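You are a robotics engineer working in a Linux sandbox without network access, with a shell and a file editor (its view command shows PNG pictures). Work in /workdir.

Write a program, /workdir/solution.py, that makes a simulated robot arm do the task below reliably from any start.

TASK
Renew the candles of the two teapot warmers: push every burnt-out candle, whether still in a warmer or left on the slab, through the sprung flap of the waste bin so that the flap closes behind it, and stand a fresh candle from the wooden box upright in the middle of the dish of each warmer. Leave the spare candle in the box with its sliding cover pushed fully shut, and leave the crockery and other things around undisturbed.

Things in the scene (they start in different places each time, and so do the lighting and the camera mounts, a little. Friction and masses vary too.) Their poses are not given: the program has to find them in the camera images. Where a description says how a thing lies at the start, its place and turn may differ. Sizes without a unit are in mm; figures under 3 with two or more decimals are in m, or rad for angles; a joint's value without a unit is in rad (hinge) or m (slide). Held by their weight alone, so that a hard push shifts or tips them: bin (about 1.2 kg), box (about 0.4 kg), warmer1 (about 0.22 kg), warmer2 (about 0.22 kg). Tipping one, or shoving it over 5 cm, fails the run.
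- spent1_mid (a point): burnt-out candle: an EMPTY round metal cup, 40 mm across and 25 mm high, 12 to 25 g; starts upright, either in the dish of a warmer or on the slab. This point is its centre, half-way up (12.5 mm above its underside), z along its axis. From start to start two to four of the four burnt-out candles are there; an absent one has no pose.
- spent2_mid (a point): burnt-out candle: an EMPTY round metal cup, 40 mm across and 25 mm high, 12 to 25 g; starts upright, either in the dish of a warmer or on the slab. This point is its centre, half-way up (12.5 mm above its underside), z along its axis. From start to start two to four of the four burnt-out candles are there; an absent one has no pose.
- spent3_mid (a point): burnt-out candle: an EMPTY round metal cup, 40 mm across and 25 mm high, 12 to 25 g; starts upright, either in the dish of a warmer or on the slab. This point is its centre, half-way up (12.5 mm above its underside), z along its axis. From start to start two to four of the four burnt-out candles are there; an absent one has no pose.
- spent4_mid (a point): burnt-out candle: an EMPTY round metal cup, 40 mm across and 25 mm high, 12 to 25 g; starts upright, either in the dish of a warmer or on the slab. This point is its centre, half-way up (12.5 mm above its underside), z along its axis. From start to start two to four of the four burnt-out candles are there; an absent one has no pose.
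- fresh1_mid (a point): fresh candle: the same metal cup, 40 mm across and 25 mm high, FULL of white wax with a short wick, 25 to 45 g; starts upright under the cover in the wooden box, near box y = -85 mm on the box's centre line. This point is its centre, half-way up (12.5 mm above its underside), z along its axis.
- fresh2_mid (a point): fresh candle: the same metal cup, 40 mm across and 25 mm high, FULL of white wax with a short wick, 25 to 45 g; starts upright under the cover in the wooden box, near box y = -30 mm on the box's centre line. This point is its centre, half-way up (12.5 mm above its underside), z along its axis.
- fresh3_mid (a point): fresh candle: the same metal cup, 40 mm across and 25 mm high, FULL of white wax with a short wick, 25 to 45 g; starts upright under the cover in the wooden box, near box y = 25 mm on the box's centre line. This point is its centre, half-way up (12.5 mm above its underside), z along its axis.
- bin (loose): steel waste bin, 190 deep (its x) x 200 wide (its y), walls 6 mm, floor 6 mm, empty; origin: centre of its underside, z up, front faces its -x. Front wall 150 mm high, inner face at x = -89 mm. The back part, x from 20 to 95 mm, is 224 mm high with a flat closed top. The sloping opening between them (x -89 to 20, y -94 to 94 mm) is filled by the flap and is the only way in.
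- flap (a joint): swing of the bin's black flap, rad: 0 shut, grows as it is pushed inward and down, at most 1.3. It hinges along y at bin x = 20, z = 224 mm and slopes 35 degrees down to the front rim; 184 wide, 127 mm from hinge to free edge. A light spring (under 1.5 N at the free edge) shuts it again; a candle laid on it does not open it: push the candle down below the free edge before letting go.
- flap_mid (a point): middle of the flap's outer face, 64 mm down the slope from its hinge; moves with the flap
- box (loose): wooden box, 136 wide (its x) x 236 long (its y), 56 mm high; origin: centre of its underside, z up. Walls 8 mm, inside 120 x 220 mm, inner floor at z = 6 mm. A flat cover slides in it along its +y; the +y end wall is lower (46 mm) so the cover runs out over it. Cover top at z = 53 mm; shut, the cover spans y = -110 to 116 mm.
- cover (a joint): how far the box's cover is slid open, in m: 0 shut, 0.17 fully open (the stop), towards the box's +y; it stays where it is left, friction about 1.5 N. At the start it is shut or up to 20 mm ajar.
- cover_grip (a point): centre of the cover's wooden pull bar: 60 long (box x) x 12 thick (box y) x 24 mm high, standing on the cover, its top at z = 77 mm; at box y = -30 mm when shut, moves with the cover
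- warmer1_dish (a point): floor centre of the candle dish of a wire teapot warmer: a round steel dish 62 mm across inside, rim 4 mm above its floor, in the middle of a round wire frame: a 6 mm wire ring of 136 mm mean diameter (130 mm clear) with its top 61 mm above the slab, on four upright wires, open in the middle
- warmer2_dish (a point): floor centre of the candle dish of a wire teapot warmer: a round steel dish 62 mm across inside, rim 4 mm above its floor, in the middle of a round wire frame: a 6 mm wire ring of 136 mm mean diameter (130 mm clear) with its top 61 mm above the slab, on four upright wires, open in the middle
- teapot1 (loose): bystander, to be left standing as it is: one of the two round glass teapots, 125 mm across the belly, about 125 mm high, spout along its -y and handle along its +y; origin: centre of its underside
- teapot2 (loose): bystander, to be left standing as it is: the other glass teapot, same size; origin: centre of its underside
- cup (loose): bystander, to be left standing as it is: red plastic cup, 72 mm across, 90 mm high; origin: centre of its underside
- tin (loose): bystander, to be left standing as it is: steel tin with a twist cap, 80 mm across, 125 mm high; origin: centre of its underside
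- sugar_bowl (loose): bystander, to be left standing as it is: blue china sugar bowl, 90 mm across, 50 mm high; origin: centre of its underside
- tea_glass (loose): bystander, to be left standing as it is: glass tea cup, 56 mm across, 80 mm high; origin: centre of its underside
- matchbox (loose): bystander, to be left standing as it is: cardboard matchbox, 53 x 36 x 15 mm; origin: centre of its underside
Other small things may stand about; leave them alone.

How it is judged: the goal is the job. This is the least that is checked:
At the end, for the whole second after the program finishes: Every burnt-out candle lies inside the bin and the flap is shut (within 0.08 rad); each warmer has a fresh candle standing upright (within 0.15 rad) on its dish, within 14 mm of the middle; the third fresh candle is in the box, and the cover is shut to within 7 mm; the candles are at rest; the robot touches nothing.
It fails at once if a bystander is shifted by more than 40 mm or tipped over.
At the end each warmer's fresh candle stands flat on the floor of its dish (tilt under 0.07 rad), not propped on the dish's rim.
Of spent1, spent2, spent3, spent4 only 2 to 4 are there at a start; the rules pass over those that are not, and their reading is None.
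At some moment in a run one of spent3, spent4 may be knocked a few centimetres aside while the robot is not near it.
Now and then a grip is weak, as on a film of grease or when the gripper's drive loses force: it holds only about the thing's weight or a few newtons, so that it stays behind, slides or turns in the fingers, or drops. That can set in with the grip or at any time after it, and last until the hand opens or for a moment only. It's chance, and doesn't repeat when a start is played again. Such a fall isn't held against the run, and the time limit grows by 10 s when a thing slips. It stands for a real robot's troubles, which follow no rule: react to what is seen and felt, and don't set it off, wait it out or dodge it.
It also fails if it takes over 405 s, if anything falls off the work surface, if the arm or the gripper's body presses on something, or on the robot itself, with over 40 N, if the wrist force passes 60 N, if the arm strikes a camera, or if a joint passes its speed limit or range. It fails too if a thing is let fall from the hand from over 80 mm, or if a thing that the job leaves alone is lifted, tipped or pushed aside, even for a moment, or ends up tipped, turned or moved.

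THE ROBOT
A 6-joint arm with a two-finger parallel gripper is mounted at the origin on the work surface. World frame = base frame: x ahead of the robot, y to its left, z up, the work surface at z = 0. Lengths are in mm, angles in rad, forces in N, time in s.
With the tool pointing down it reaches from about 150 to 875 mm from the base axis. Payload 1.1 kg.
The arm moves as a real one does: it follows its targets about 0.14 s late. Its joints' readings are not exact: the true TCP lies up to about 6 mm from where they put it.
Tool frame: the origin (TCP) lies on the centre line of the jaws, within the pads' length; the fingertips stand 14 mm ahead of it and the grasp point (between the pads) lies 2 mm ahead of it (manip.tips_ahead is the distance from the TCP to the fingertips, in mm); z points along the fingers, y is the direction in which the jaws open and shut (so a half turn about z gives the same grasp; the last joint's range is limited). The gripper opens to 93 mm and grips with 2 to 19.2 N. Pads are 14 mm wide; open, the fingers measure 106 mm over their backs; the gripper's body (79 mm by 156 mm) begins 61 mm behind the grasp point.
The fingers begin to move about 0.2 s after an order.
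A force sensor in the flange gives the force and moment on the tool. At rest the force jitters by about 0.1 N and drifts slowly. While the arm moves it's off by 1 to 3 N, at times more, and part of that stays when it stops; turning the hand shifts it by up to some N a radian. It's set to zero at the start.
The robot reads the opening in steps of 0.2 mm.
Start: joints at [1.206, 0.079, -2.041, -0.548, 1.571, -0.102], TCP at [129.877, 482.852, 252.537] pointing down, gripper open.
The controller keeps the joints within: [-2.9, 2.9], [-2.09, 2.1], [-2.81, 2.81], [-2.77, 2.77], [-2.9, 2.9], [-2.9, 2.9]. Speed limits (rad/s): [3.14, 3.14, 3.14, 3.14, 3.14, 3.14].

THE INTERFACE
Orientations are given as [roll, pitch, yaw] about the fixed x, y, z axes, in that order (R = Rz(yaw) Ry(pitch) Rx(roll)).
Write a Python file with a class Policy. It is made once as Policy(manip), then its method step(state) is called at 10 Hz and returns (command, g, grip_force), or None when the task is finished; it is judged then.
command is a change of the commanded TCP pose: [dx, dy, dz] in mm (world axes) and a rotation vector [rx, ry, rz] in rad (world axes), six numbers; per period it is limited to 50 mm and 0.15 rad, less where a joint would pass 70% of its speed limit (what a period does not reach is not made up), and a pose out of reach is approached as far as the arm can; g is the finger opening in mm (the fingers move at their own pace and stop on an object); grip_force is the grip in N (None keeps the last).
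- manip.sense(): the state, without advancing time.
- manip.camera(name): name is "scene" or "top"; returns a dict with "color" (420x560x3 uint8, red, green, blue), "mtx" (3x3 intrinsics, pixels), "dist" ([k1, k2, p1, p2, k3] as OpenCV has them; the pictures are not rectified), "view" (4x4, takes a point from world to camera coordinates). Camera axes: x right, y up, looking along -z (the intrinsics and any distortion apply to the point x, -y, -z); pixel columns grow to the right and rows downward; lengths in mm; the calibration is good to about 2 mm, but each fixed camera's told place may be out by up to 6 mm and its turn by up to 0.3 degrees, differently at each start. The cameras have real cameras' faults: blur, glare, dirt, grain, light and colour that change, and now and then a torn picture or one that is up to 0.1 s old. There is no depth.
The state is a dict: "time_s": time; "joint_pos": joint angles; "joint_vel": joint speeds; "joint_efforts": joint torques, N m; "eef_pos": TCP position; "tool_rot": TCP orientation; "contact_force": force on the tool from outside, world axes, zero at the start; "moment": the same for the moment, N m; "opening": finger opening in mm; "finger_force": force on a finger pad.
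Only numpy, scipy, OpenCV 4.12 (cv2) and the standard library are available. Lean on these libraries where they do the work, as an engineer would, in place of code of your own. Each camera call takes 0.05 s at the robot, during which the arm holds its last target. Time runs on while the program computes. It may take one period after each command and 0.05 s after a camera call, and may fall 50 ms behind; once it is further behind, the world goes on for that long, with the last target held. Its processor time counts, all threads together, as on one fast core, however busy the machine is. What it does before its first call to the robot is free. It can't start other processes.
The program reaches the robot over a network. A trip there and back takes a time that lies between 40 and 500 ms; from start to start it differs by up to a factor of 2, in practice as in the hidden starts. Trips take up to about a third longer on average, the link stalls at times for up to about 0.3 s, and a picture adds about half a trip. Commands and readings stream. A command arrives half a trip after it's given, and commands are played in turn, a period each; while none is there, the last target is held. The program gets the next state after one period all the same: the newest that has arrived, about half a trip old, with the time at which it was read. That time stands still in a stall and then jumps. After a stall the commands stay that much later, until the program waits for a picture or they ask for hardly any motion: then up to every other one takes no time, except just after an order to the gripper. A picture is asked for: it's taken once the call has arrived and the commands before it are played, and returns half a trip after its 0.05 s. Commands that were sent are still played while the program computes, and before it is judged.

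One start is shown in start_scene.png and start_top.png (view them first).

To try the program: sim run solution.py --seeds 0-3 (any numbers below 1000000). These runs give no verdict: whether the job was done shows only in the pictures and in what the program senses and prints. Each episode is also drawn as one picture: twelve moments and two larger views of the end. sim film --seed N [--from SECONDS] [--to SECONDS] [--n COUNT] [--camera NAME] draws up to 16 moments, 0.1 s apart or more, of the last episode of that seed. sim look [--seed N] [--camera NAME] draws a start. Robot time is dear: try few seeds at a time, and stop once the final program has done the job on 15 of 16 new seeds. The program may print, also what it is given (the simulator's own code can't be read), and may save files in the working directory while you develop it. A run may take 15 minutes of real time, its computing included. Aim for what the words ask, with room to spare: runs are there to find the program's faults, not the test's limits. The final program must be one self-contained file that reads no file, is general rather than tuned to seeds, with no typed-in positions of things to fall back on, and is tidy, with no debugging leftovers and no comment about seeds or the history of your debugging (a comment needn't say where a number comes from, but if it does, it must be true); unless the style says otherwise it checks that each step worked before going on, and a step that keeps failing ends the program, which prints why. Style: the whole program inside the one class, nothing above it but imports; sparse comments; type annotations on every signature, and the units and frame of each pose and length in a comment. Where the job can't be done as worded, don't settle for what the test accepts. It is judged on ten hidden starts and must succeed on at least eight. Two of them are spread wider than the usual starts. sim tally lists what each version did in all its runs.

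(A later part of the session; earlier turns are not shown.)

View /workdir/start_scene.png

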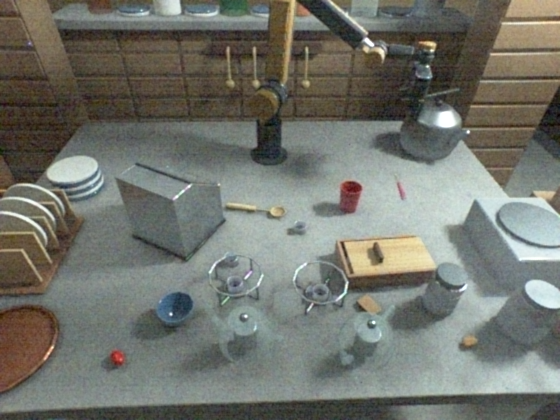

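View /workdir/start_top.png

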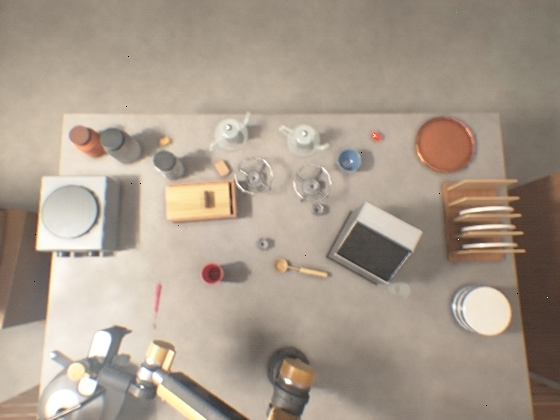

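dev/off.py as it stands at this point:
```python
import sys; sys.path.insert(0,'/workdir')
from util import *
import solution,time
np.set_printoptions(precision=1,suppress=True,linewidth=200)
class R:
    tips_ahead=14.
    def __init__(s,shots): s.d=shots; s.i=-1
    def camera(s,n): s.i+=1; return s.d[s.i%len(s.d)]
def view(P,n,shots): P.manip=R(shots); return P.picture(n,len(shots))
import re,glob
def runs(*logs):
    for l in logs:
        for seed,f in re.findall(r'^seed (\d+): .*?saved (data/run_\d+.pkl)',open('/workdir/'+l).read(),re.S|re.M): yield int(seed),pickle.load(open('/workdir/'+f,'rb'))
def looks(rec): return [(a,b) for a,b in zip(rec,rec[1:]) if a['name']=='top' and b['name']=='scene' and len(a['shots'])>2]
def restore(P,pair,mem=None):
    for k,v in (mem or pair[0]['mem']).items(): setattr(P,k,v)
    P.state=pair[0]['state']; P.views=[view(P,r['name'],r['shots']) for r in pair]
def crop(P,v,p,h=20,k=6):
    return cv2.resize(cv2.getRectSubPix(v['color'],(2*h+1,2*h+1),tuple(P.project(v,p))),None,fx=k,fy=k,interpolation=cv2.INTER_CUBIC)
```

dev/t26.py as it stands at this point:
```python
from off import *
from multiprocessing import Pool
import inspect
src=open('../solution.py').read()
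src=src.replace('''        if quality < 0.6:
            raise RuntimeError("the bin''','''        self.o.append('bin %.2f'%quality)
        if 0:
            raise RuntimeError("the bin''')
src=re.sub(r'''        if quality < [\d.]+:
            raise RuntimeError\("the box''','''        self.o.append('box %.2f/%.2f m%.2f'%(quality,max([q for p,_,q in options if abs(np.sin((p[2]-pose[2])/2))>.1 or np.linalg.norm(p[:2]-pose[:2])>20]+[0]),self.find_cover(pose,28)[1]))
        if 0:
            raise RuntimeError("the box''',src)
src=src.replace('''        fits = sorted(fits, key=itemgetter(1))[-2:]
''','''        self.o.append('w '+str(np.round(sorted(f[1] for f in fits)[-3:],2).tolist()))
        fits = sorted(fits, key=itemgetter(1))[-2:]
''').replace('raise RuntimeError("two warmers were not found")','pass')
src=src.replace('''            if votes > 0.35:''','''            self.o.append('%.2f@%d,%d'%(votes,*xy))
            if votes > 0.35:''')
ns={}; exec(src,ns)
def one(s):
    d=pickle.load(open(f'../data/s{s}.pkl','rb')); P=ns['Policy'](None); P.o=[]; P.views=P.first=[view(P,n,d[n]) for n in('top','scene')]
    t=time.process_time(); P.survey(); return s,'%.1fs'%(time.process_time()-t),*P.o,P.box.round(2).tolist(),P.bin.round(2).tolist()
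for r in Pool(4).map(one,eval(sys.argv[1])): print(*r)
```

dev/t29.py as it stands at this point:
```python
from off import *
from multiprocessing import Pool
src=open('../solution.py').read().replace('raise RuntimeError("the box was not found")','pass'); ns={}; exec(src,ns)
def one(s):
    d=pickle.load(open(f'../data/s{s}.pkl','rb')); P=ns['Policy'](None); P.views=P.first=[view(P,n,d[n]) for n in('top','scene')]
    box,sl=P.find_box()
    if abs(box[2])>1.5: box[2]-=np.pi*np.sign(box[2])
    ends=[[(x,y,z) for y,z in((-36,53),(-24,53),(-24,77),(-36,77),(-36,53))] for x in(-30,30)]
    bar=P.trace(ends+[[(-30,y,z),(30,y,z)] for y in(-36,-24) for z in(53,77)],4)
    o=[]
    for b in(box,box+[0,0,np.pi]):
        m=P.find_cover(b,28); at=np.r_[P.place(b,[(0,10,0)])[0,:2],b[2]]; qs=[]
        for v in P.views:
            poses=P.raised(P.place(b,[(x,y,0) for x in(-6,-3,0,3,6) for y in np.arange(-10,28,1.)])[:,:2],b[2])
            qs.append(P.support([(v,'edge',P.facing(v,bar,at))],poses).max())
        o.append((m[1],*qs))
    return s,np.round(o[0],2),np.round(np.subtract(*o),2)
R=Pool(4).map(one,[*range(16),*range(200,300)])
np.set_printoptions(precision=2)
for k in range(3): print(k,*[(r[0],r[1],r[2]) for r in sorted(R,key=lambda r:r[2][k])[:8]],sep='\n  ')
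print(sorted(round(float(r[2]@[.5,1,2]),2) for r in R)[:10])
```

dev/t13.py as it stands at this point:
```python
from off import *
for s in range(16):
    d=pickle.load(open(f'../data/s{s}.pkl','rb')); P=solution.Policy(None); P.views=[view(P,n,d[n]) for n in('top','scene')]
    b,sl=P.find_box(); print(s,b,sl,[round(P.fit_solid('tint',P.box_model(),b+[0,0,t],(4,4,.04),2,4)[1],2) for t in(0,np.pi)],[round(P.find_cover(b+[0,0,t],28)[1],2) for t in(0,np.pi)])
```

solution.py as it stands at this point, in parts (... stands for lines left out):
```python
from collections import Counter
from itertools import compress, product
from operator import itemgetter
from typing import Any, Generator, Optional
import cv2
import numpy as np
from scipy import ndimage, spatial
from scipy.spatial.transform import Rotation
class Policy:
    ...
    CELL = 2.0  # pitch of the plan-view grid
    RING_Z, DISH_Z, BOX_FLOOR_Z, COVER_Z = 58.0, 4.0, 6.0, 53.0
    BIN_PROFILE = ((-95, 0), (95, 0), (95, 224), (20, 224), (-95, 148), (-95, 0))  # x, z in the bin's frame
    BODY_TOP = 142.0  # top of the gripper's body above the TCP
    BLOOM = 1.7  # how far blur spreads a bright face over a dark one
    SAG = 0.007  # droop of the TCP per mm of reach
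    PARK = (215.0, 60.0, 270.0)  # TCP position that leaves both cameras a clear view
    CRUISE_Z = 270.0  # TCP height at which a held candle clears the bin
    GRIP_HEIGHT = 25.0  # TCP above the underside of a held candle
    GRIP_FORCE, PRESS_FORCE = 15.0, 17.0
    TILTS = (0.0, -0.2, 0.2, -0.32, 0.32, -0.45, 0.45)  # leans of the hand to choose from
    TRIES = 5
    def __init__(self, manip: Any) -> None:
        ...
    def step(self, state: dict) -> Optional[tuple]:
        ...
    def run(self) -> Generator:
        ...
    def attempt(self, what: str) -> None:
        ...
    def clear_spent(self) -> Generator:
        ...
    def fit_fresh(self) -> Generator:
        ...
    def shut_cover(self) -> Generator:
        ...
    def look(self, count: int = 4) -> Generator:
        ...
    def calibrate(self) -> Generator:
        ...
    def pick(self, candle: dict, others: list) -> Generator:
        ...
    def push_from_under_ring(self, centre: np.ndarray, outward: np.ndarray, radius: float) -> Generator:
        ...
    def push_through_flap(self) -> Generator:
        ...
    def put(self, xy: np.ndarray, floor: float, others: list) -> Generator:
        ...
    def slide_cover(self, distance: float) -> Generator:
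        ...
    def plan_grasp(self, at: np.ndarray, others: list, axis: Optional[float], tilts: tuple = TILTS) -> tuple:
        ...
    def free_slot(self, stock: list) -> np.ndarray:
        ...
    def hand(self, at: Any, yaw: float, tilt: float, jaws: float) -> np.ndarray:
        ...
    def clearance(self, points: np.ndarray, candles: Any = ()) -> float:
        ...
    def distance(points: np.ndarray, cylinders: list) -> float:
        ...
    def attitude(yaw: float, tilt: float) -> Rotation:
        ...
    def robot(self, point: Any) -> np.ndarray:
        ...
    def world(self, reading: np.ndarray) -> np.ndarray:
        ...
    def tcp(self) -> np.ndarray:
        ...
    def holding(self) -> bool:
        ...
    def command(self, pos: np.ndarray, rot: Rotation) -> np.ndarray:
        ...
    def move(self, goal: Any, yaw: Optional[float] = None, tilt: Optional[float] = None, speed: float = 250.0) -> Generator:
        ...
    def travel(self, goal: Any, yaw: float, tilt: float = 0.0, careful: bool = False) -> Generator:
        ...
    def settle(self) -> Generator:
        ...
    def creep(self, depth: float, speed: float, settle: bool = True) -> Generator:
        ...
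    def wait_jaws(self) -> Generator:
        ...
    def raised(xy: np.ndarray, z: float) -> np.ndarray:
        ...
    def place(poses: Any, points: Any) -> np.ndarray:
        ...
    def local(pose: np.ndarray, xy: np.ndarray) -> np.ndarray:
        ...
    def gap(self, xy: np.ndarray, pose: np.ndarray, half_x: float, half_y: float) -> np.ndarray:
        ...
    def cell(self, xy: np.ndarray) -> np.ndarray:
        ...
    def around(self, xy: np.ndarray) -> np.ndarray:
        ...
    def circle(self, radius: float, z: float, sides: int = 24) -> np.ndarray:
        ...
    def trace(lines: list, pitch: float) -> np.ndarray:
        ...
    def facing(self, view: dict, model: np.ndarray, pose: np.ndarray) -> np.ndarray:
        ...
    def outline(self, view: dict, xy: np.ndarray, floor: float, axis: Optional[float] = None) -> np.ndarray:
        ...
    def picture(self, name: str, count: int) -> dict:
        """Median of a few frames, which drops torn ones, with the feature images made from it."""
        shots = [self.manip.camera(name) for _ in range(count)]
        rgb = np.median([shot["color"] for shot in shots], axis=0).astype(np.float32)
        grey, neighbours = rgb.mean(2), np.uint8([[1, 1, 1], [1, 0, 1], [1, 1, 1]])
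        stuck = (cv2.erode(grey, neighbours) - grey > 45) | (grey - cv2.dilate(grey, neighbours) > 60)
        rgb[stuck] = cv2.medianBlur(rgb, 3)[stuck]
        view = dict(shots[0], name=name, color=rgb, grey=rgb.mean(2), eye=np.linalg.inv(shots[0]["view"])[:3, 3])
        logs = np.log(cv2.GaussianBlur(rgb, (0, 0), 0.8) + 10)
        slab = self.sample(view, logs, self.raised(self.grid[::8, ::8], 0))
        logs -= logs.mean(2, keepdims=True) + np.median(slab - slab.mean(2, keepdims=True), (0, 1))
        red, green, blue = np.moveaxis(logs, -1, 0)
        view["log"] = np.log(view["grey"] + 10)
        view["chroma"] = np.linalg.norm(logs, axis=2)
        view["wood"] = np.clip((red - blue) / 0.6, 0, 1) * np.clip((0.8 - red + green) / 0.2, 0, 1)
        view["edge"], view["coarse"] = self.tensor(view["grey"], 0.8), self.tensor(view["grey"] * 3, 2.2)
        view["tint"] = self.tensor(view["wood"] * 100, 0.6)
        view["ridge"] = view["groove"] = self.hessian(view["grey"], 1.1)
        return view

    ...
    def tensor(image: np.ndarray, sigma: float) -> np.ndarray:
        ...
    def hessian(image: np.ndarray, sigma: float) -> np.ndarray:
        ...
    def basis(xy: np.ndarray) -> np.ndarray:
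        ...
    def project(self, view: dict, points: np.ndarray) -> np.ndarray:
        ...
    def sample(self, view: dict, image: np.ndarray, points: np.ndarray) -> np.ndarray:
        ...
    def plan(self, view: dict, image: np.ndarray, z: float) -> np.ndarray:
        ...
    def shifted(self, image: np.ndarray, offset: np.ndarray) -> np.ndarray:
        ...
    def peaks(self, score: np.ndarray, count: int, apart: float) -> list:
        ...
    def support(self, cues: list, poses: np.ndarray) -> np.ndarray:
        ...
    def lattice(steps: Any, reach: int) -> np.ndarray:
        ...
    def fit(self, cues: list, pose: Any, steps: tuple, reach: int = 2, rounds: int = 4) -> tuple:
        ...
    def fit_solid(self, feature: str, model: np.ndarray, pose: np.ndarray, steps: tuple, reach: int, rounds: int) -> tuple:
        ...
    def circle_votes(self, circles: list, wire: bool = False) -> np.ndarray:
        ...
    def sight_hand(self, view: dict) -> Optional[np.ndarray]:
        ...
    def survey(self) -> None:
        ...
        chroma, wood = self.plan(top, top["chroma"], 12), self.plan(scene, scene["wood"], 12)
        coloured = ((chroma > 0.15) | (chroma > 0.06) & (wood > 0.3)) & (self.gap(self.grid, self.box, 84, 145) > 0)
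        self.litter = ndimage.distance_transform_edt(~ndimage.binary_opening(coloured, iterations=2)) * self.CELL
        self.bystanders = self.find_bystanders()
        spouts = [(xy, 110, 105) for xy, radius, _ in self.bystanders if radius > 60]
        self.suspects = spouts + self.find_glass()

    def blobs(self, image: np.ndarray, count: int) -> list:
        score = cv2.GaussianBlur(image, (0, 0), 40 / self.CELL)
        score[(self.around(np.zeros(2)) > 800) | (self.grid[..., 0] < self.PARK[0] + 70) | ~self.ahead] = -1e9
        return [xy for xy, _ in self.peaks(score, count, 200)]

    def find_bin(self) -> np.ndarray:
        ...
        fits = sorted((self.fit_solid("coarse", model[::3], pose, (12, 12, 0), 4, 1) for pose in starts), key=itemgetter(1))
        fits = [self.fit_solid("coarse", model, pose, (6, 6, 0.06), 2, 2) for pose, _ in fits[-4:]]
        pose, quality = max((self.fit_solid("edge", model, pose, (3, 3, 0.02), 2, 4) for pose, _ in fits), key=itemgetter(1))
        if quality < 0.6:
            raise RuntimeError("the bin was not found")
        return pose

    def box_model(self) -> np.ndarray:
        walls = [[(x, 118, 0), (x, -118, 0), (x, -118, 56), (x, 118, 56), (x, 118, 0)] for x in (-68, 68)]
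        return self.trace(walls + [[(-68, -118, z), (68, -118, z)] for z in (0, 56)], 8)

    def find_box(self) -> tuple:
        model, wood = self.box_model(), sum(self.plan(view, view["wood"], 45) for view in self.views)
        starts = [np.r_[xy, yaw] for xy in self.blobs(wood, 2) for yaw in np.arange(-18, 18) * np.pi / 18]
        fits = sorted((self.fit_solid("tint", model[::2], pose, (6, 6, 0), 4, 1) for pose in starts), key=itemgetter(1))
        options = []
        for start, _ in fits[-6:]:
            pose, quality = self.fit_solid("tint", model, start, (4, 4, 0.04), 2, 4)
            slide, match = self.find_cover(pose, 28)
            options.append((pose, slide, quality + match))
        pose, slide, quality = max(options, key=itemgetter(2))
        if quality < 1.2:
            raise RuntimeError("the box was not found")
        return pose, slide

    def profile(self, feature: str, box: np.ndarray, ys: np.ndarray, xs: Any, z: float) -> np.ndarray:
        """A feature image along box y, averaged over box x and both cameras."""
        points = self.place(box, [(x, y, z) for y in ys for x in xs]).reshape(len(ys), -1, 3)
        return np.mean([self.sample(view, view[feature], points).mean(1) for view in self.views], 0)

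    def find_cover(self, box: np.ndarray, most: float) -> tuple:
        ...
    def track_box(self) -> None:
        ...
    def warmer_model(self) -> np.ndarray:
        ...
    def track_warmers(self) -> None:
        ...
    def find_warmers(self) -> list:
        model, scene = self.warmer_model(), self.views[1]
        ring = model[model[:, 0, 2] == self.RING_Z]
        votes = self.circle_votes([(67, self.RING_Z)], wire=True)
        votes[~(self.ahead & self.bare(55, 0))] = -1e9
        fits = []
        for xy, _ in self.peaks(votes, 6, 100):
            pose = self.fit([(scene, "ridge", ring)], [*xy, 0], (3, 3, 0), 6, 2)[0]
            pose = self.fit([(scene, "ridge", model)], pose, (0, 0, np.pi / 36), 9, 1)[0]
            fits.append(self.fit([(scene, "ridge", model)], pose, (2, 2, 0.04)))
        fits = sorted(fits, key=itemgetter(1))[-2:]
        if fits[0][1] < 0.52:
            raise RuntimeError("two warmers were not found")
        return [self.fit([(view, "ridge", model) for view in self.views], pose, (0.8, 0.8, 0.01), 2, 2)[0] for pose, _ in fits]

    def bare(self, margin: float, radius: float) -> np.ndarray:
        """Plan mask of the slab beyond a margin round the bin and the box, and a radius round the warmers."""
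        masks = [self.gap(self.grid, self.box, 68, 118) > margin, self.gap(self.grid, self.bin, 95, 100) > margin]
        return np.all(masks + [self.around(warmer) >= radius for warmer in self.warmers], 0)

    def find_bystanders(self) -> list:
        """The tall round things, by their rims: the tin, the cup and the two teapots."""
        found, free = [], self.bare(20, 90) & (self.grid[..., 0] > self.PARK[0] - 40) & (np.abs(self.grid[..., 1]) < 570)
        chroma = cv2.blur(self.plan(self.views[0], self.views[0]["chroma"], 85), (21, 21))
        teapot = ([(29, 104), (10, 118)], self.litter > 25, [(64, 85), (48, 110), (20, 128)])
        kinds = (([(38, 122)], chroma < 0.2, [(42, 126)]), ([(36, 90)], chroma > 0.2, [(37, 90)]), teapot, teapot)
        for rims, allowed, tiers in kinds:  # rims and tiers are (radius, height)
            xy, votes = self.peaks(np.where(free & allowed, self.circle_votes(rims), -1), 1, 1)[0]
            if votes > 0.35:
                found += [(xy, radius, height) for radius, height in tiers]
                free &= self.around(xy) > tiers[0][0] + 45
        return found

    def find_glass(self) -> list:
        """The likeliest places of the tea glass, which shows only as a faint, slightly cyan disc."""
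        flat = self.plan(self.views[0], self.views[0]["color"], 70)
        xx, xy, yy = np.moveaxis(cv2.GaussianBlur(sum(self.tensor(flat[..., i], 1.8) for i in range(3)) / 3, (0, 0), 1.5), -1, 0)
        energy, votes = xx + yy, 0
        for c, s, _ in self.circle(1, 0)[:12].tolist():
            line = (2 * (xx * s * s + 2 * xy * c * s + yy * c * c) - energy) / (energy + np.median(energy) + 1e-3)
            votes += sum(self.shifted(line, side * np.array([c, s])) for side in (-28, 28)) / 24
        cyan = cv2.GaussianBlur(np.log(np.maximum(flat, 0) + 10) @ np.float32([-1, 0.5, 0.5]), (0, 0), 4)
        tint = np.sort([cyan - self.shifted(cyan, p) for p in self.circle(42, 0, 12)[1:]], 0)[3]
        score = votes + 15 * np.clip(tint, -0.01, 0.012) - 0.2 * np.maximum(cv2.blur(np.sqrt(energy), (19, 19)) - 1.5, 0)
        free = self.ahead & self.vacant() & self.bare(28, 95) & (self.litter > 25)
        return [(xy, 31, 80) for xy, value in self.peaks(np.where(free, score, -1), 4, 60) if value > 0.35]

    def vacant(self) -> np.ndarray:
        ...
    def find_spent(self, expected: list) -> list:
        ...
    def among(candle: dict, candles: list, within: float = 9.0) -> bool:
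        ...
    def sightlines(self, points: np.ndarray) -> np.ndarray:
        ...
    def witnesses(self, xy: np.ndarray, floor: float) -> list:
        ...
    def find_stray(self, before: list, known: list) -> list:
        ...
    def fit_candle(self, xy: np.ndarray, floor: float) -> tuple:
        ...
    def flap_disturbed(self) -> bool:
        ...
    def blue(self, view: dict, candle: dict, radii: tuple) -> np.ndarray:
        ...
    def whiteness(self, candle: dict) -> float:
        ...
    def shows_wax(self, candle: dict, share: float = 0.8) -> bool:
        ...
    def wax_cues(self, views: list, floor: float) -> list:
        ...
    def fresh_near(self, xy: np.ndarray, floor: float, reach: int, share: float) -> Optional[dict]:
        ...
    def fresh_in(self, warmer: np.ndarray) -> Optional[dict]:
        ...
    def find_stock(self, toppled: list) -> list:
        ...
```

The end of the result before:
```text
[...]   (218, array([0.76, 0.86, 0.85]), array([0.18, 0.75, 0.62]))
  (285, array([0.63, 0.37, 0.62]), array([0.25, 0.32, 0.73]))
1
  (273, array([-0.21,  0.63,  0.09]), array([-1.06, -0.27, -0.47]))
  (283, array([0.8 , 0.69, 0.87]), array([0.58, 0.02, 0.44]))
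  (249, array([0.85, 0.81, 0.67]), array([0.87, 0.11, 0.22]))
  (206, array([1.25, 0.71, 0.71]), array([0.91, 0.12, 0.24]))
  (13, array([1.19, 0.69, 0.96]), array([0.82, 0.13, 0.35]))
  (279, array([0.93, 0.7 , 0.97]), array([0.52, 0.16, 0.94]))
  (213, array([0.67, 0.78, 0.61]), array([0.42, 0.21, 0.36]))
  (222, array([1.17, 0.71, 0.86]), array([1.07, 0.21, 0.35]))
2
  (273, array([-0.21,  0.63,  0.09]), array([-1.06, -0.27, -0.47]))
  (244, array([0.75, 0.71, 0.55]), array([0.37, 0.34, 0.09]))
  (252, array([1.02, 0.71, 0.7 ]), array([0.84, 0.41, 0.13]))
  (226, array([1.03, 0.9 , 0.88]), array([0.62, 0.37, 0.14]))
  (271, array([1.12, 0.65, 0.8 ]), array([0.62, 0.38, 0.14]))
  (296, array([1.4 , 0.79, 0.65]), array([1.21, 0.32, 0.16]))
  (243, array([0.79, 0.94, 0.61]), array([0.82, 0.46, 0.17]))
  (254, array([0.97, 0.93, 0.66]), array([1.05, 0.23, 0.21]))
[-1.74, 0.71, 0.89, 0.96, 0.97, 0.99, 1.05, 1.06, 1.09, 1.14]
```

```bash
cd /workdir/dev; cat > t30.py <<'E'
from off import *
src=open('../solution.py').read().replace('raise RuntimeError("the box was not found")','pass'); ns={}; exec(src,ns)
ims=[]
for s in eval(sys.argv[1]):
    d=pickle.load(open(f'../data/s{s}.pkl','rb')); P=ns['Policy'](None); P.views=P.first=[view(P,n,d[n]) for n in('top','scene')]
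    box,sl=P.find_box(); row=[]; c=np.r_[box[:2],30]; print(s,box,sl)
    for v in P.views:
        for im in(v['color'],np.dstack([v['wood']*255]*3)):
            a=crop(P,dict(v,color=im),c,55,4); c0=P.project(v,c)
            for q in P.project(v,np.r_[P.place(box,P.facing(v,P.box_model(),box)[::2,0]),P.place(box,[(x,sl-30,77) for x in(-30,0,30)])]): cv2.circle(a,tuple(((q-c0+55.5)*4).astype(int).tolist()),1,(0,0,255),-1)
            row.append(a)
    ims.append(np.hstack(row))
save('o0',np.vstack(ims))
E
python3 t30.py 273,203,241,285
```

View /workdir/pics/o0.png

```text
273 [563.  303.    3.1] 21.5
203 [541.  263.    3.1] 10.0
241 [442.5 367.    0. ] 8.0
285 [490.5 304.    0.1] 1.0
```

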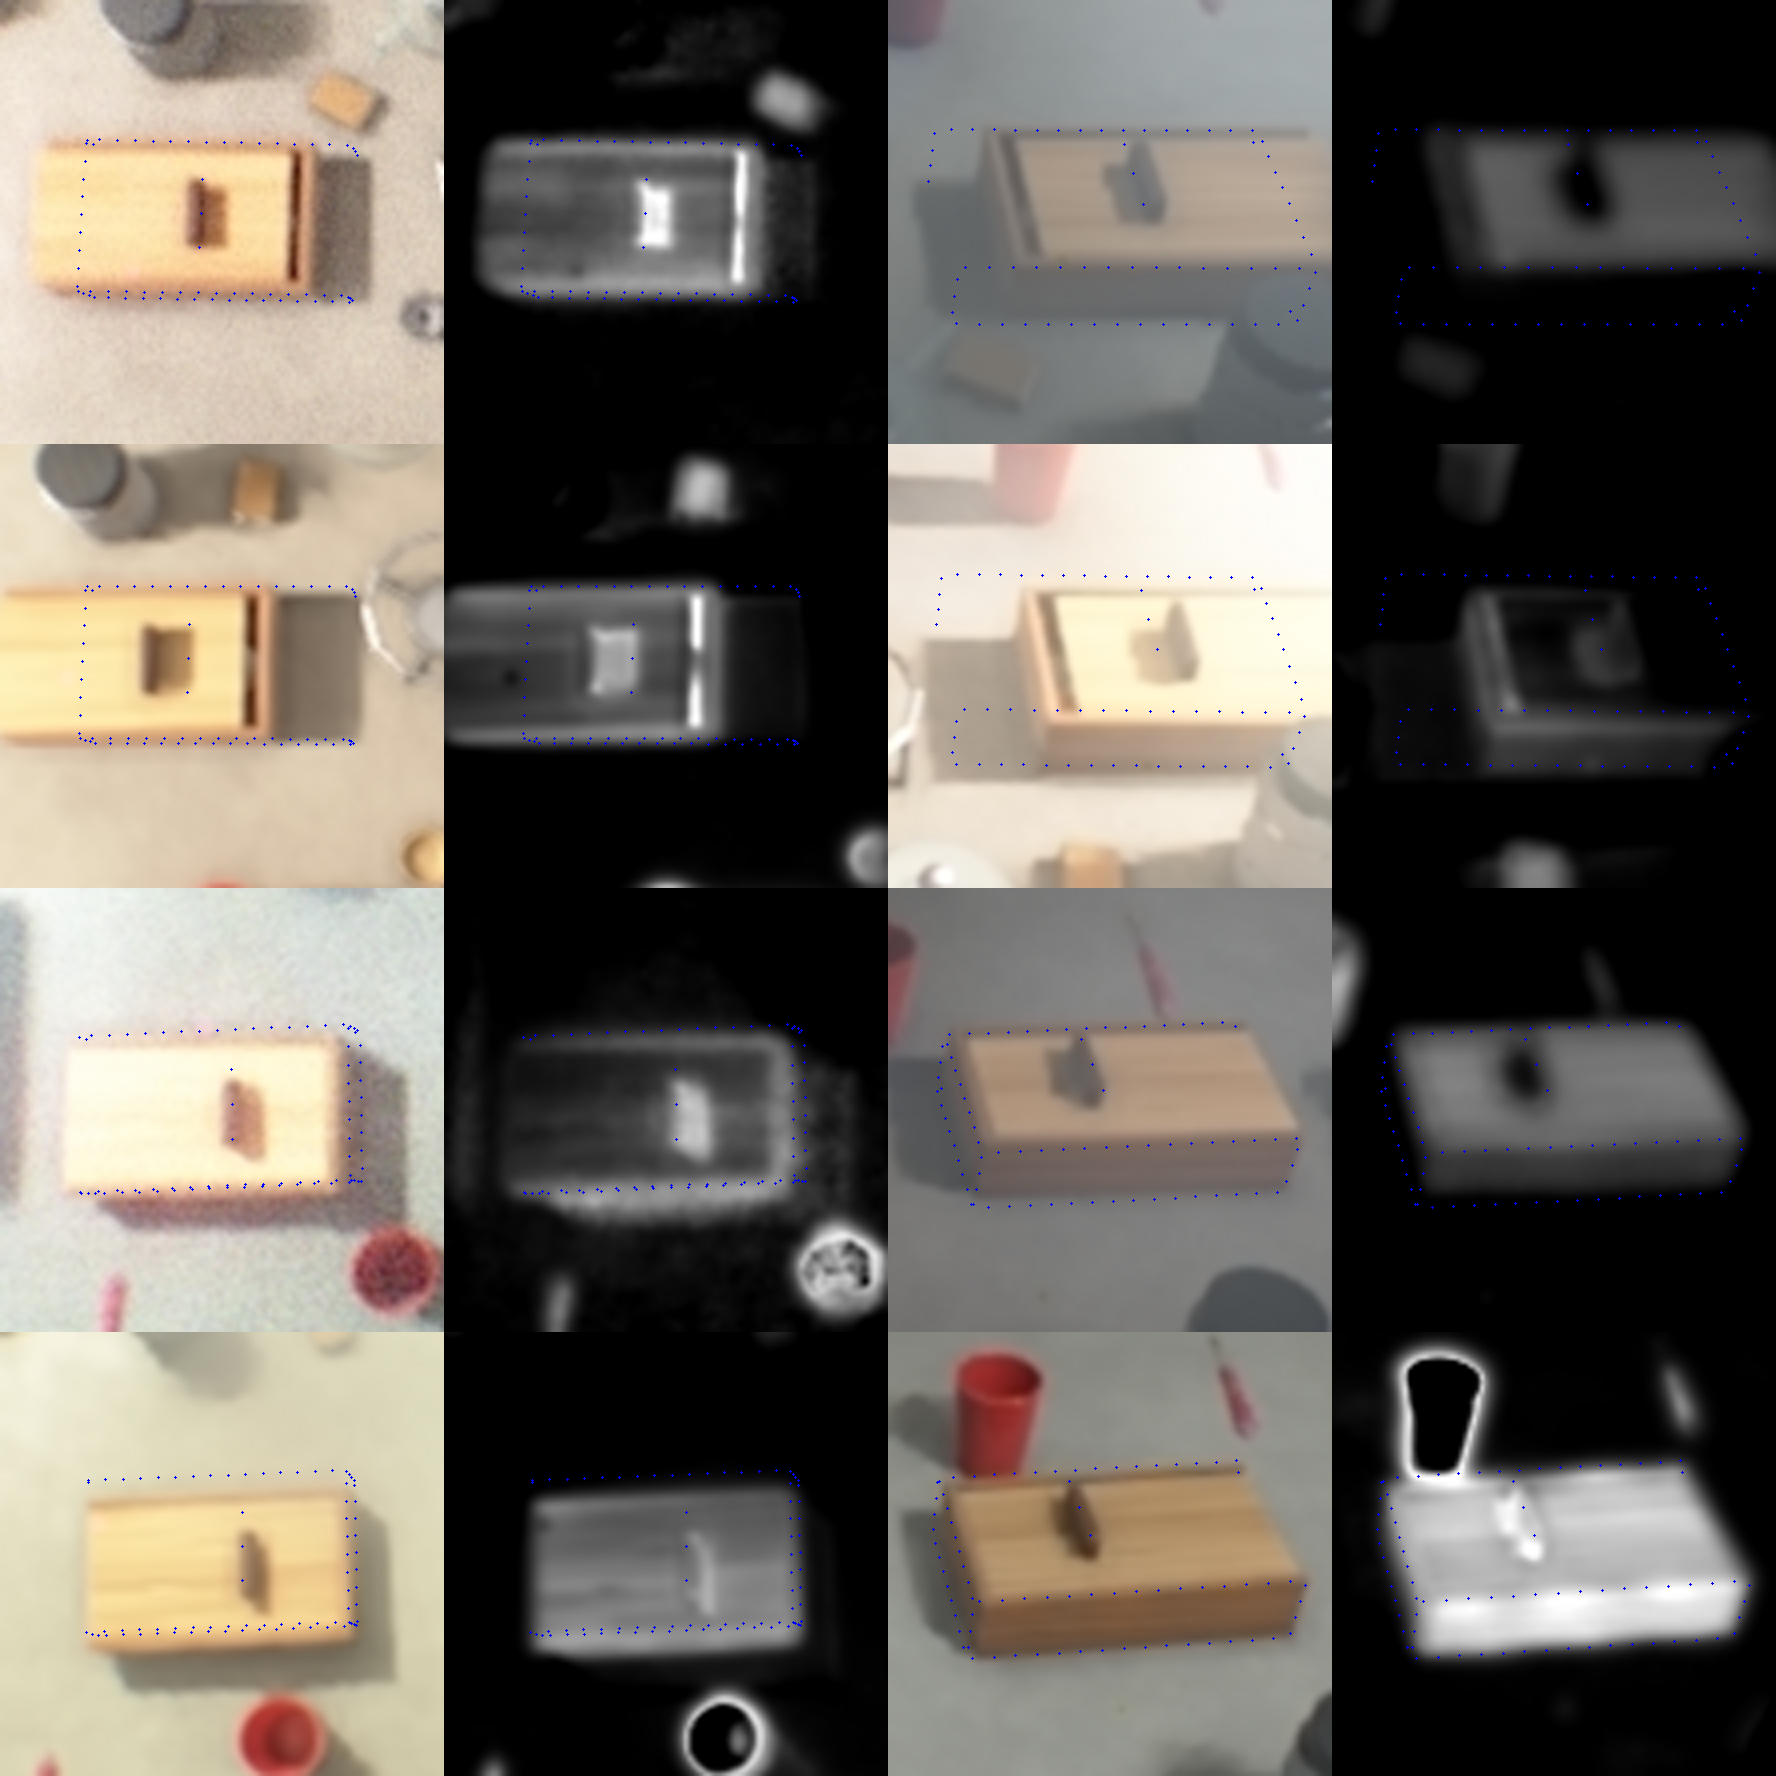

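```bash
cd /workdir && python3 - <<'E'
s=open('solution.py').read()
def rep(a,b):
    global s
    assert s.count(a)==1,(s.count(a),a)
    s=s.replace(a,b)
def between(a,b,new):
    global s
    i=s.index(a); j=s.index(b,i); s=s[:i]+new+s[j:]
between('    def blobs(','    def box_model(','''    def blobs(self, image: np.ndarray, size: float, count: int, apart: float) -> list:
        score = cv2.GaussianBlur(image, (0, 0), size / self.CELL)
        score[(self.around(np.zeros(2)) > 800) | (self.grid[..., 0] < self.PARK[0] + 70) | ~self.ahead] = -1e9
        return [xy for xy, value in self.peaks(score, count, apart) if value > -1e9]

    def find_bin(self) -> np.ndarray:
        """Tries the darkest patches first, then the whole slab, as the black flap can shine."""
        sides = [[(x, y, z) for x, z in self.BIN_PROFILE] for y in (-100, 100)]
        model = self.trace(sides + [[(x, -100, z), (x, 100, z)] for x, z in self.BIN_PROFILE[1:]], 10)
        dark = self.plan(self.views[0], -self.views[0]["grey"], 187)
        for count, apart in ((3, 200), (60, 90)):
            starts = [np.r_[self.place([*xy, yaw], [(35, 0, 0)])[0, :2], yaw]
                      for xy in self.blobs(dark, 40, count, apart) for yaw in np.arange(-12, 12) * np.pi / 12]
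            fits = [self.fit_solid("coarse", model[::3], pose, (12, 12, 0), 4, 1) for pose in starts]
            fits = [self.fit_solid("coarse", model, pose, (6, 6, 0.06), 2, 2) for pose, _ in self.best(fits, count + 1)]
            pose, quality = self.best([self.fit_solid("edge", model, pose, (3, 3, 0.02), 2, 4) for pose, _ in fits], 1)[0]
            if quality > 0.62:
                return pose
        raise RuntimeError("the bin was not found")

    @staticmethod
    def best(fits: list, count: int) -> list:
        """The (result, score) pairs with the highest scores, best first."""
        return sorted(fits, key=itemgetter(1), reverse=True)[:count]

''')
between('    def box_model(','    def profile(','''    def cuboid(self, half_x: float, ys: tuple, zs: tuple, pitch: float) -> np.ndarray:
        corners = [(ys[i], zs[j]) for i, j in ((0, 0), (1, 0), (1, 1), (0, 1), (0, 0))]
        sides = [[(x, y, z) for y, z in corners] for x in (-half_x, half_x)]
        return self.trace(sides + [[(-half_x, y, z), (half_x, y, z)] for y, z in corners[1:]], pitch)

    def find_box(self) -> tuple:
        """Pose of the box, by its wooden outline and the pull bar that tells its ends apart, and the cover's slide."""
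        model, bar = self.cuboid(68, (-118, 118), (0, 56), 8), self.cuboid(30, (-36, -24), (self.COVER_Z, 77), 4)
        model = model[model[:, 0, 1] < 117.9]  # the cover may stand out over the +y end
        wood = sum(np.minimum(self.plan(view, view["wood"], 45), 0.2) for view in self.views)
        starts = [np.r_[xy, yaw] for xy in self.blobs(wood, 60, 2, 200) for yaw in np.arange(-18, 18) * np.pi / 18]
        fits = self.best([self.fit_solid("tint", model[::2], pose, (6, 6, 0), 4, 1) for pose in starts], 4)
        shifts, options = [(x, y, 0) for x in range(-9, 10, 3) for y in range(-10, 28)], []
        for (start, _), turn in product(fits, (0, np.pi)):
            pose, quality = self.fit_solid("tint", model, start + [0, 0, turn], (4, 4, 0.04), 2, 4)
            poses = self.raised(self.place(pose, shifts)[:, :2], pose[2])
            quality += sum(self.support([(v, "edge", self.facing(v, bar, pose))], poses).max() for v in self.views)
            slide, match = self.find_cover(pose, 28)
            options.append(((pose, slide), quality + match / 2))
        found, quality = self.best(options, 1)[0]
        if quality < 1.5:
            raise RuntimeError("the box was not found")
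        return found

''')
between('        fits = []\n        for xy, _ in self.peaks(votes, 6, 100):','    def bare(','''        fits = []
        for xy, vote in self.peaks(votes, 6, 100):
            pose = self.fit([(scene, "ridge", ring)], [*xy, 0], (3, 3, 0), 6, 2)[0]
            turned = [self.fit([(scene, "ridge", model)], [*pose[:2], yaw], (2, 2, 0.04), 2, 2)
                      for yaw in np.arange(-4, 5) * np.pi / 18]
            pose, quality = self.best(turned, 1)[0]
            fits.append((pose, quality + vote))
        fits = self.best(fits, 2)
        if fits[-1][1] < 0.9:
            raise RuntimeError("two warmers were not found")
        return [self.fit([(view, "ridge", model) for view in self.views], pose, (0.8, 0.8, 0.01), 2, 2)[0] for pose, _ in fits]

''')
between('    def find_bystanders(','    def find_glass(','''    def ball(self, view: dict, xy: np.ndarray, radius: float, z: float) -> np.ndarray:
        """Model of the silhouette of a sphere centred at that height."""
        towards = Rotation.align_vectors([view["eye"] - [*xy, z]], [[0, 0, 1]])[0]
        return self.trace([towards.apply(self.circle(radius, 0)) + [0, 0, z]], 6)

    def find_bystanders(self) -> list:
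        """The tall round things: the teapots by their lids, knobs and bellies, the tin and the cup by their rims."""
        (top, scene), found, fits = self.views, [], []
        free = self.bare(20, 90) & (self.grid[..., 0] > self.PARK[0] - 40) & (np.abs(self.grid[..., 1]) < 570)
        for xy, vote in self.peaks(np.where(free, self.circle_votes([(27, 96), (11, 119)]), -1), 12, 90):
            cues = [(scene, "faint", self.ball(scene, xy, *size)) for size in ((62, 52), (11, 119))]
            pose, quality = self.fit(cues, [*xy, 0], (2.5, 2.5, 0), 6, 2)
            fits.append(((xy + pose[:2]) / 2, quality + vote))
        for xy in [xy for xy, quality in self.best(fits, 2) if quality > 1.2]:
            found += [(xy, 64, 85), (xy, 48, 110), (xy, 20, 130)]
            free &= self.around(xy) > 95
        coloured = cv2.blur(self.plan(top, top["chroma"], 85), (21, 21)) > 0.2
        for radius, height, allowed in ((38, 122, ~coloured), (36, 90, coloured)):
            xy, vote = self.peaks(np.where(free & allowed, self.circle_votes([(radius, height)]), -1), 1, 1)[0]
            if vote > 0.5:
                found.append((xy, radius + 3, height + 3))
                free &= self.around(xy) > 70
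        return found

''')
rep('''        view["tint"] = self.tensor(view["wood"] * 100, 0.6)
''','''        view["tint"], view["faint"] = self.tensor(view["wood"] * 100, 0.6), self.tensor(view["grey"] * 5, 1.1)
''')
open('solution.py','w').write(s)
E
cd dev; cat > t26.py <<'E'
from off import *
from multiprocessing import Pool
src=open('../solution.py').read()
def ins(before,code):
    global src
    assert src.count(before)==1,before
    ind=re.search(r'( *)'+re.escape(before),src).group(1); src=src.replace(before,code+'\n'+ind+before)
ins('if quality > 0.62:',"self.o['bin']=quality")
ins('found, quality = self.best(options, 1)[0]',"b=self.best(options,1)[0]; self.o['box']=b[1]; self.o['boxm']=b[1]-max([q for (p,_),q in options if abs(np.sin((p[2]-b[0][0][2])/2))>.1 or np.linalg.norm(p[:2]-b[0][0][:2])>20]+[0])")
ins('fits = self.best(fits, 2)',"b=self.best(fits,3); self.o['w2']=b[1][1]; self.o['-w3']=-b[2][1]")
ins('for xy in [xy for xy, quality in self.best(fits, 2)',"b=self.best(fits,3); self.o['t2']=b[1][1]; self.o['-t3']=-b[2][1]; self.o['tm']=b[1][1]-b[2][1]")
ins('if vote > 0.5:',"self.o['r%d'%radius]=vote")
src=re.sub(r'raise RuntimeError\("(the box|two warmers) w.*','pass',src)
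ns={}; exec(src,ns)
def one(s):
    d=pickle.load(open(f'../data/s{s}.pkl','rb')); P=ns['Policy'](None); P.o={}; P.views=P.first=[view(P,n,d[n]) for n in('top','scene')]
    t=time.process_time(); P.survey(); P.o['-t']=t-time.process_time(); return s,P.o,P.box,P.bin,np.array([b[0] for b in P.bystanders if b[1] not in(48,20)]),P.slide
R=Pool(4).map(one,eval(sys.argv[1]))
for k in R[0][1]: print(k,[(r[0],round(float(r[1][k]),2)) for r in sorted(R,key=lambda r:r[1][k])[:7]])
for s,o,box,bin,by,sl in R:
    if abs(np.angle(np.exp(1j*box[2])))>.15 or not -1<bin[2]<-.25 or len(by)!=4 or (np.abs(by-[[800,0],[800,0],[710,355],[305,225]])>[[85,240],[85,240],[60,60],[60,70]]).any() or not -2<sl<25: print('odd',s,box,bin,by.tolist(),sl)
E
OMP_NUM_THREADS=1 python3 t26.py '[*range(16),*range(200,300)]'
```

```text
bin [(202, 0.77), (221, 0.77), (241, 0.78), (294, 0.79), (209, 0.79), (285, 0.8), (274, 0.82)]
box [(203, 1.91), (285, 2.12), (241, 2.15), (247, 2.27), (239, 2.27), (244, 2.31), (267, 2.41)]
boxm [(203, 0.05), (278, 0.08), (239, 0.14), (9, 0.25), (289, 0.34), (283, 0.85), (258, 0.98)]
w2 [(241, 0.96), (226, 1.08), (298, 1.15), (229, 1.15), (209, 1.17), (244, 1.2), (299, 1.21)]
-w3 [(275, -1.11), (224, -0.93), (225, -0.92), (265, -0.9), (279, -0.87), (286, -0.87), (283, -0.87)]
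t2 [(11, 1.53), (288, 1.6), (273, 1.61), (14, 1.62), (262, 1.64), (1, 1.64), (9, 1.66)]
-t3 [(252, -1.39), (251, -1.3), (256, -1.3), (279, -1.28), (283, -1.27), (200, -1.24), (263, -1.24)]
tm [(252, 0.43), (11, 0.45), (14, 0.49), (251, 0.5), (1, 0.52), (263, 0.55), (249, 0.57)]
r38 [(236, 0.72), (5, 0.81), (226, 0.81), (234, 0.82), (11, 0.82), (285, 0.83), (291, 0.84)]
r36 [(228, 0.83), (241, 0.9), (209, 0.92), (219, 0.92), (275, 0.92), (5, 0.93), (285, 0.94)]
-t [(228, -14.06), (275, -12.65), (208, -3.97), (15, -3.93), (207, -3.93), (232, -3.92), (247, -3.91)]
odd 203 [542.  311.   -3.2] [ 557.5 -399.7   -0.8] [[805.125, -80.375], [787.625, 113.25], [706.0, 360.0], [318.0, 244.0]] 27.5
odd 226 [529.5 160.5  -0.1] [ 573.1 -378.7   -0.4] [[821.375, -131.25], [802.625, 226.875], [734.0, 484.0], [360.0, 262.0]] 18.5
odd 239 [508.5 333.    6.2] [ 464.7 -405.    -0.7] [[819.875, 136.625], [781.875, -108.75], [672.0, 352.0], [304.0, 190.0]] 27.5
odd 243 [467.5 331.   -3.1] [ 465.1 -351.6   -0.3] [[833.125, 196.625], [825.125, 9.375], [722.0, 344.0], [322.0, 226.0]] 23.0
odd 258 [391. 285.  -0.] [ 425.6 -398.5   -0.8] [[834.625, -42.0], [778.5, 122.0], [712.0, 352.0], [260.0, 184.0]] 27.5
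odd 267 [477.  334.5   0.1] [ 493.  -429.1   -0.9] [[845.125, -142.5], [766.375, 90.125], [706.0, 370.0], [296.0, 178.0]] -5.0
odd 273 [564. 354.  -0.] [ 365.4 -374.1   -0.4] [[790.625, -97.25], [774.625, 95.375], [738.0, 360.0], [304.0, 194.0]] -3.5
odd 276 [485.  395.5   0.1] [ 518.7 -386.6   -0.4] [[797.875, -78.0], [813.875, 118.625], [718.0, 378.0], [352.0, 204.0]] -2.5
odd 284 [440. 395.  -0.] [ 493.1 -437.9   -0.3] [[817.125, -156.0], [790.5, 108.0], [734.0, 342.0], [298.0, 246.0]] -4.5
odd 286 [491.  345.   -0.1] [ 525.1 -406.4   -0.7] [[795.125, -87.25], [783.75, 82.25], [678.0, 314.0], [296.0, 226.0]] -2.0
odd 291 [590.  303.5  -0.1] [ 474.  -300.1   -0.9] [[830.5, 125.625], [824.5, -55.25], [758.0, 472.0], [314.0, 216.0]] 18.5
odd 298 [602.  337.5  -0. ] [ 546.6 -402.    -0.3] [[837.25, -145.25], [853.25, 147.5], [760.0, 420.0], [306.0, 214.0]] 2.0
```

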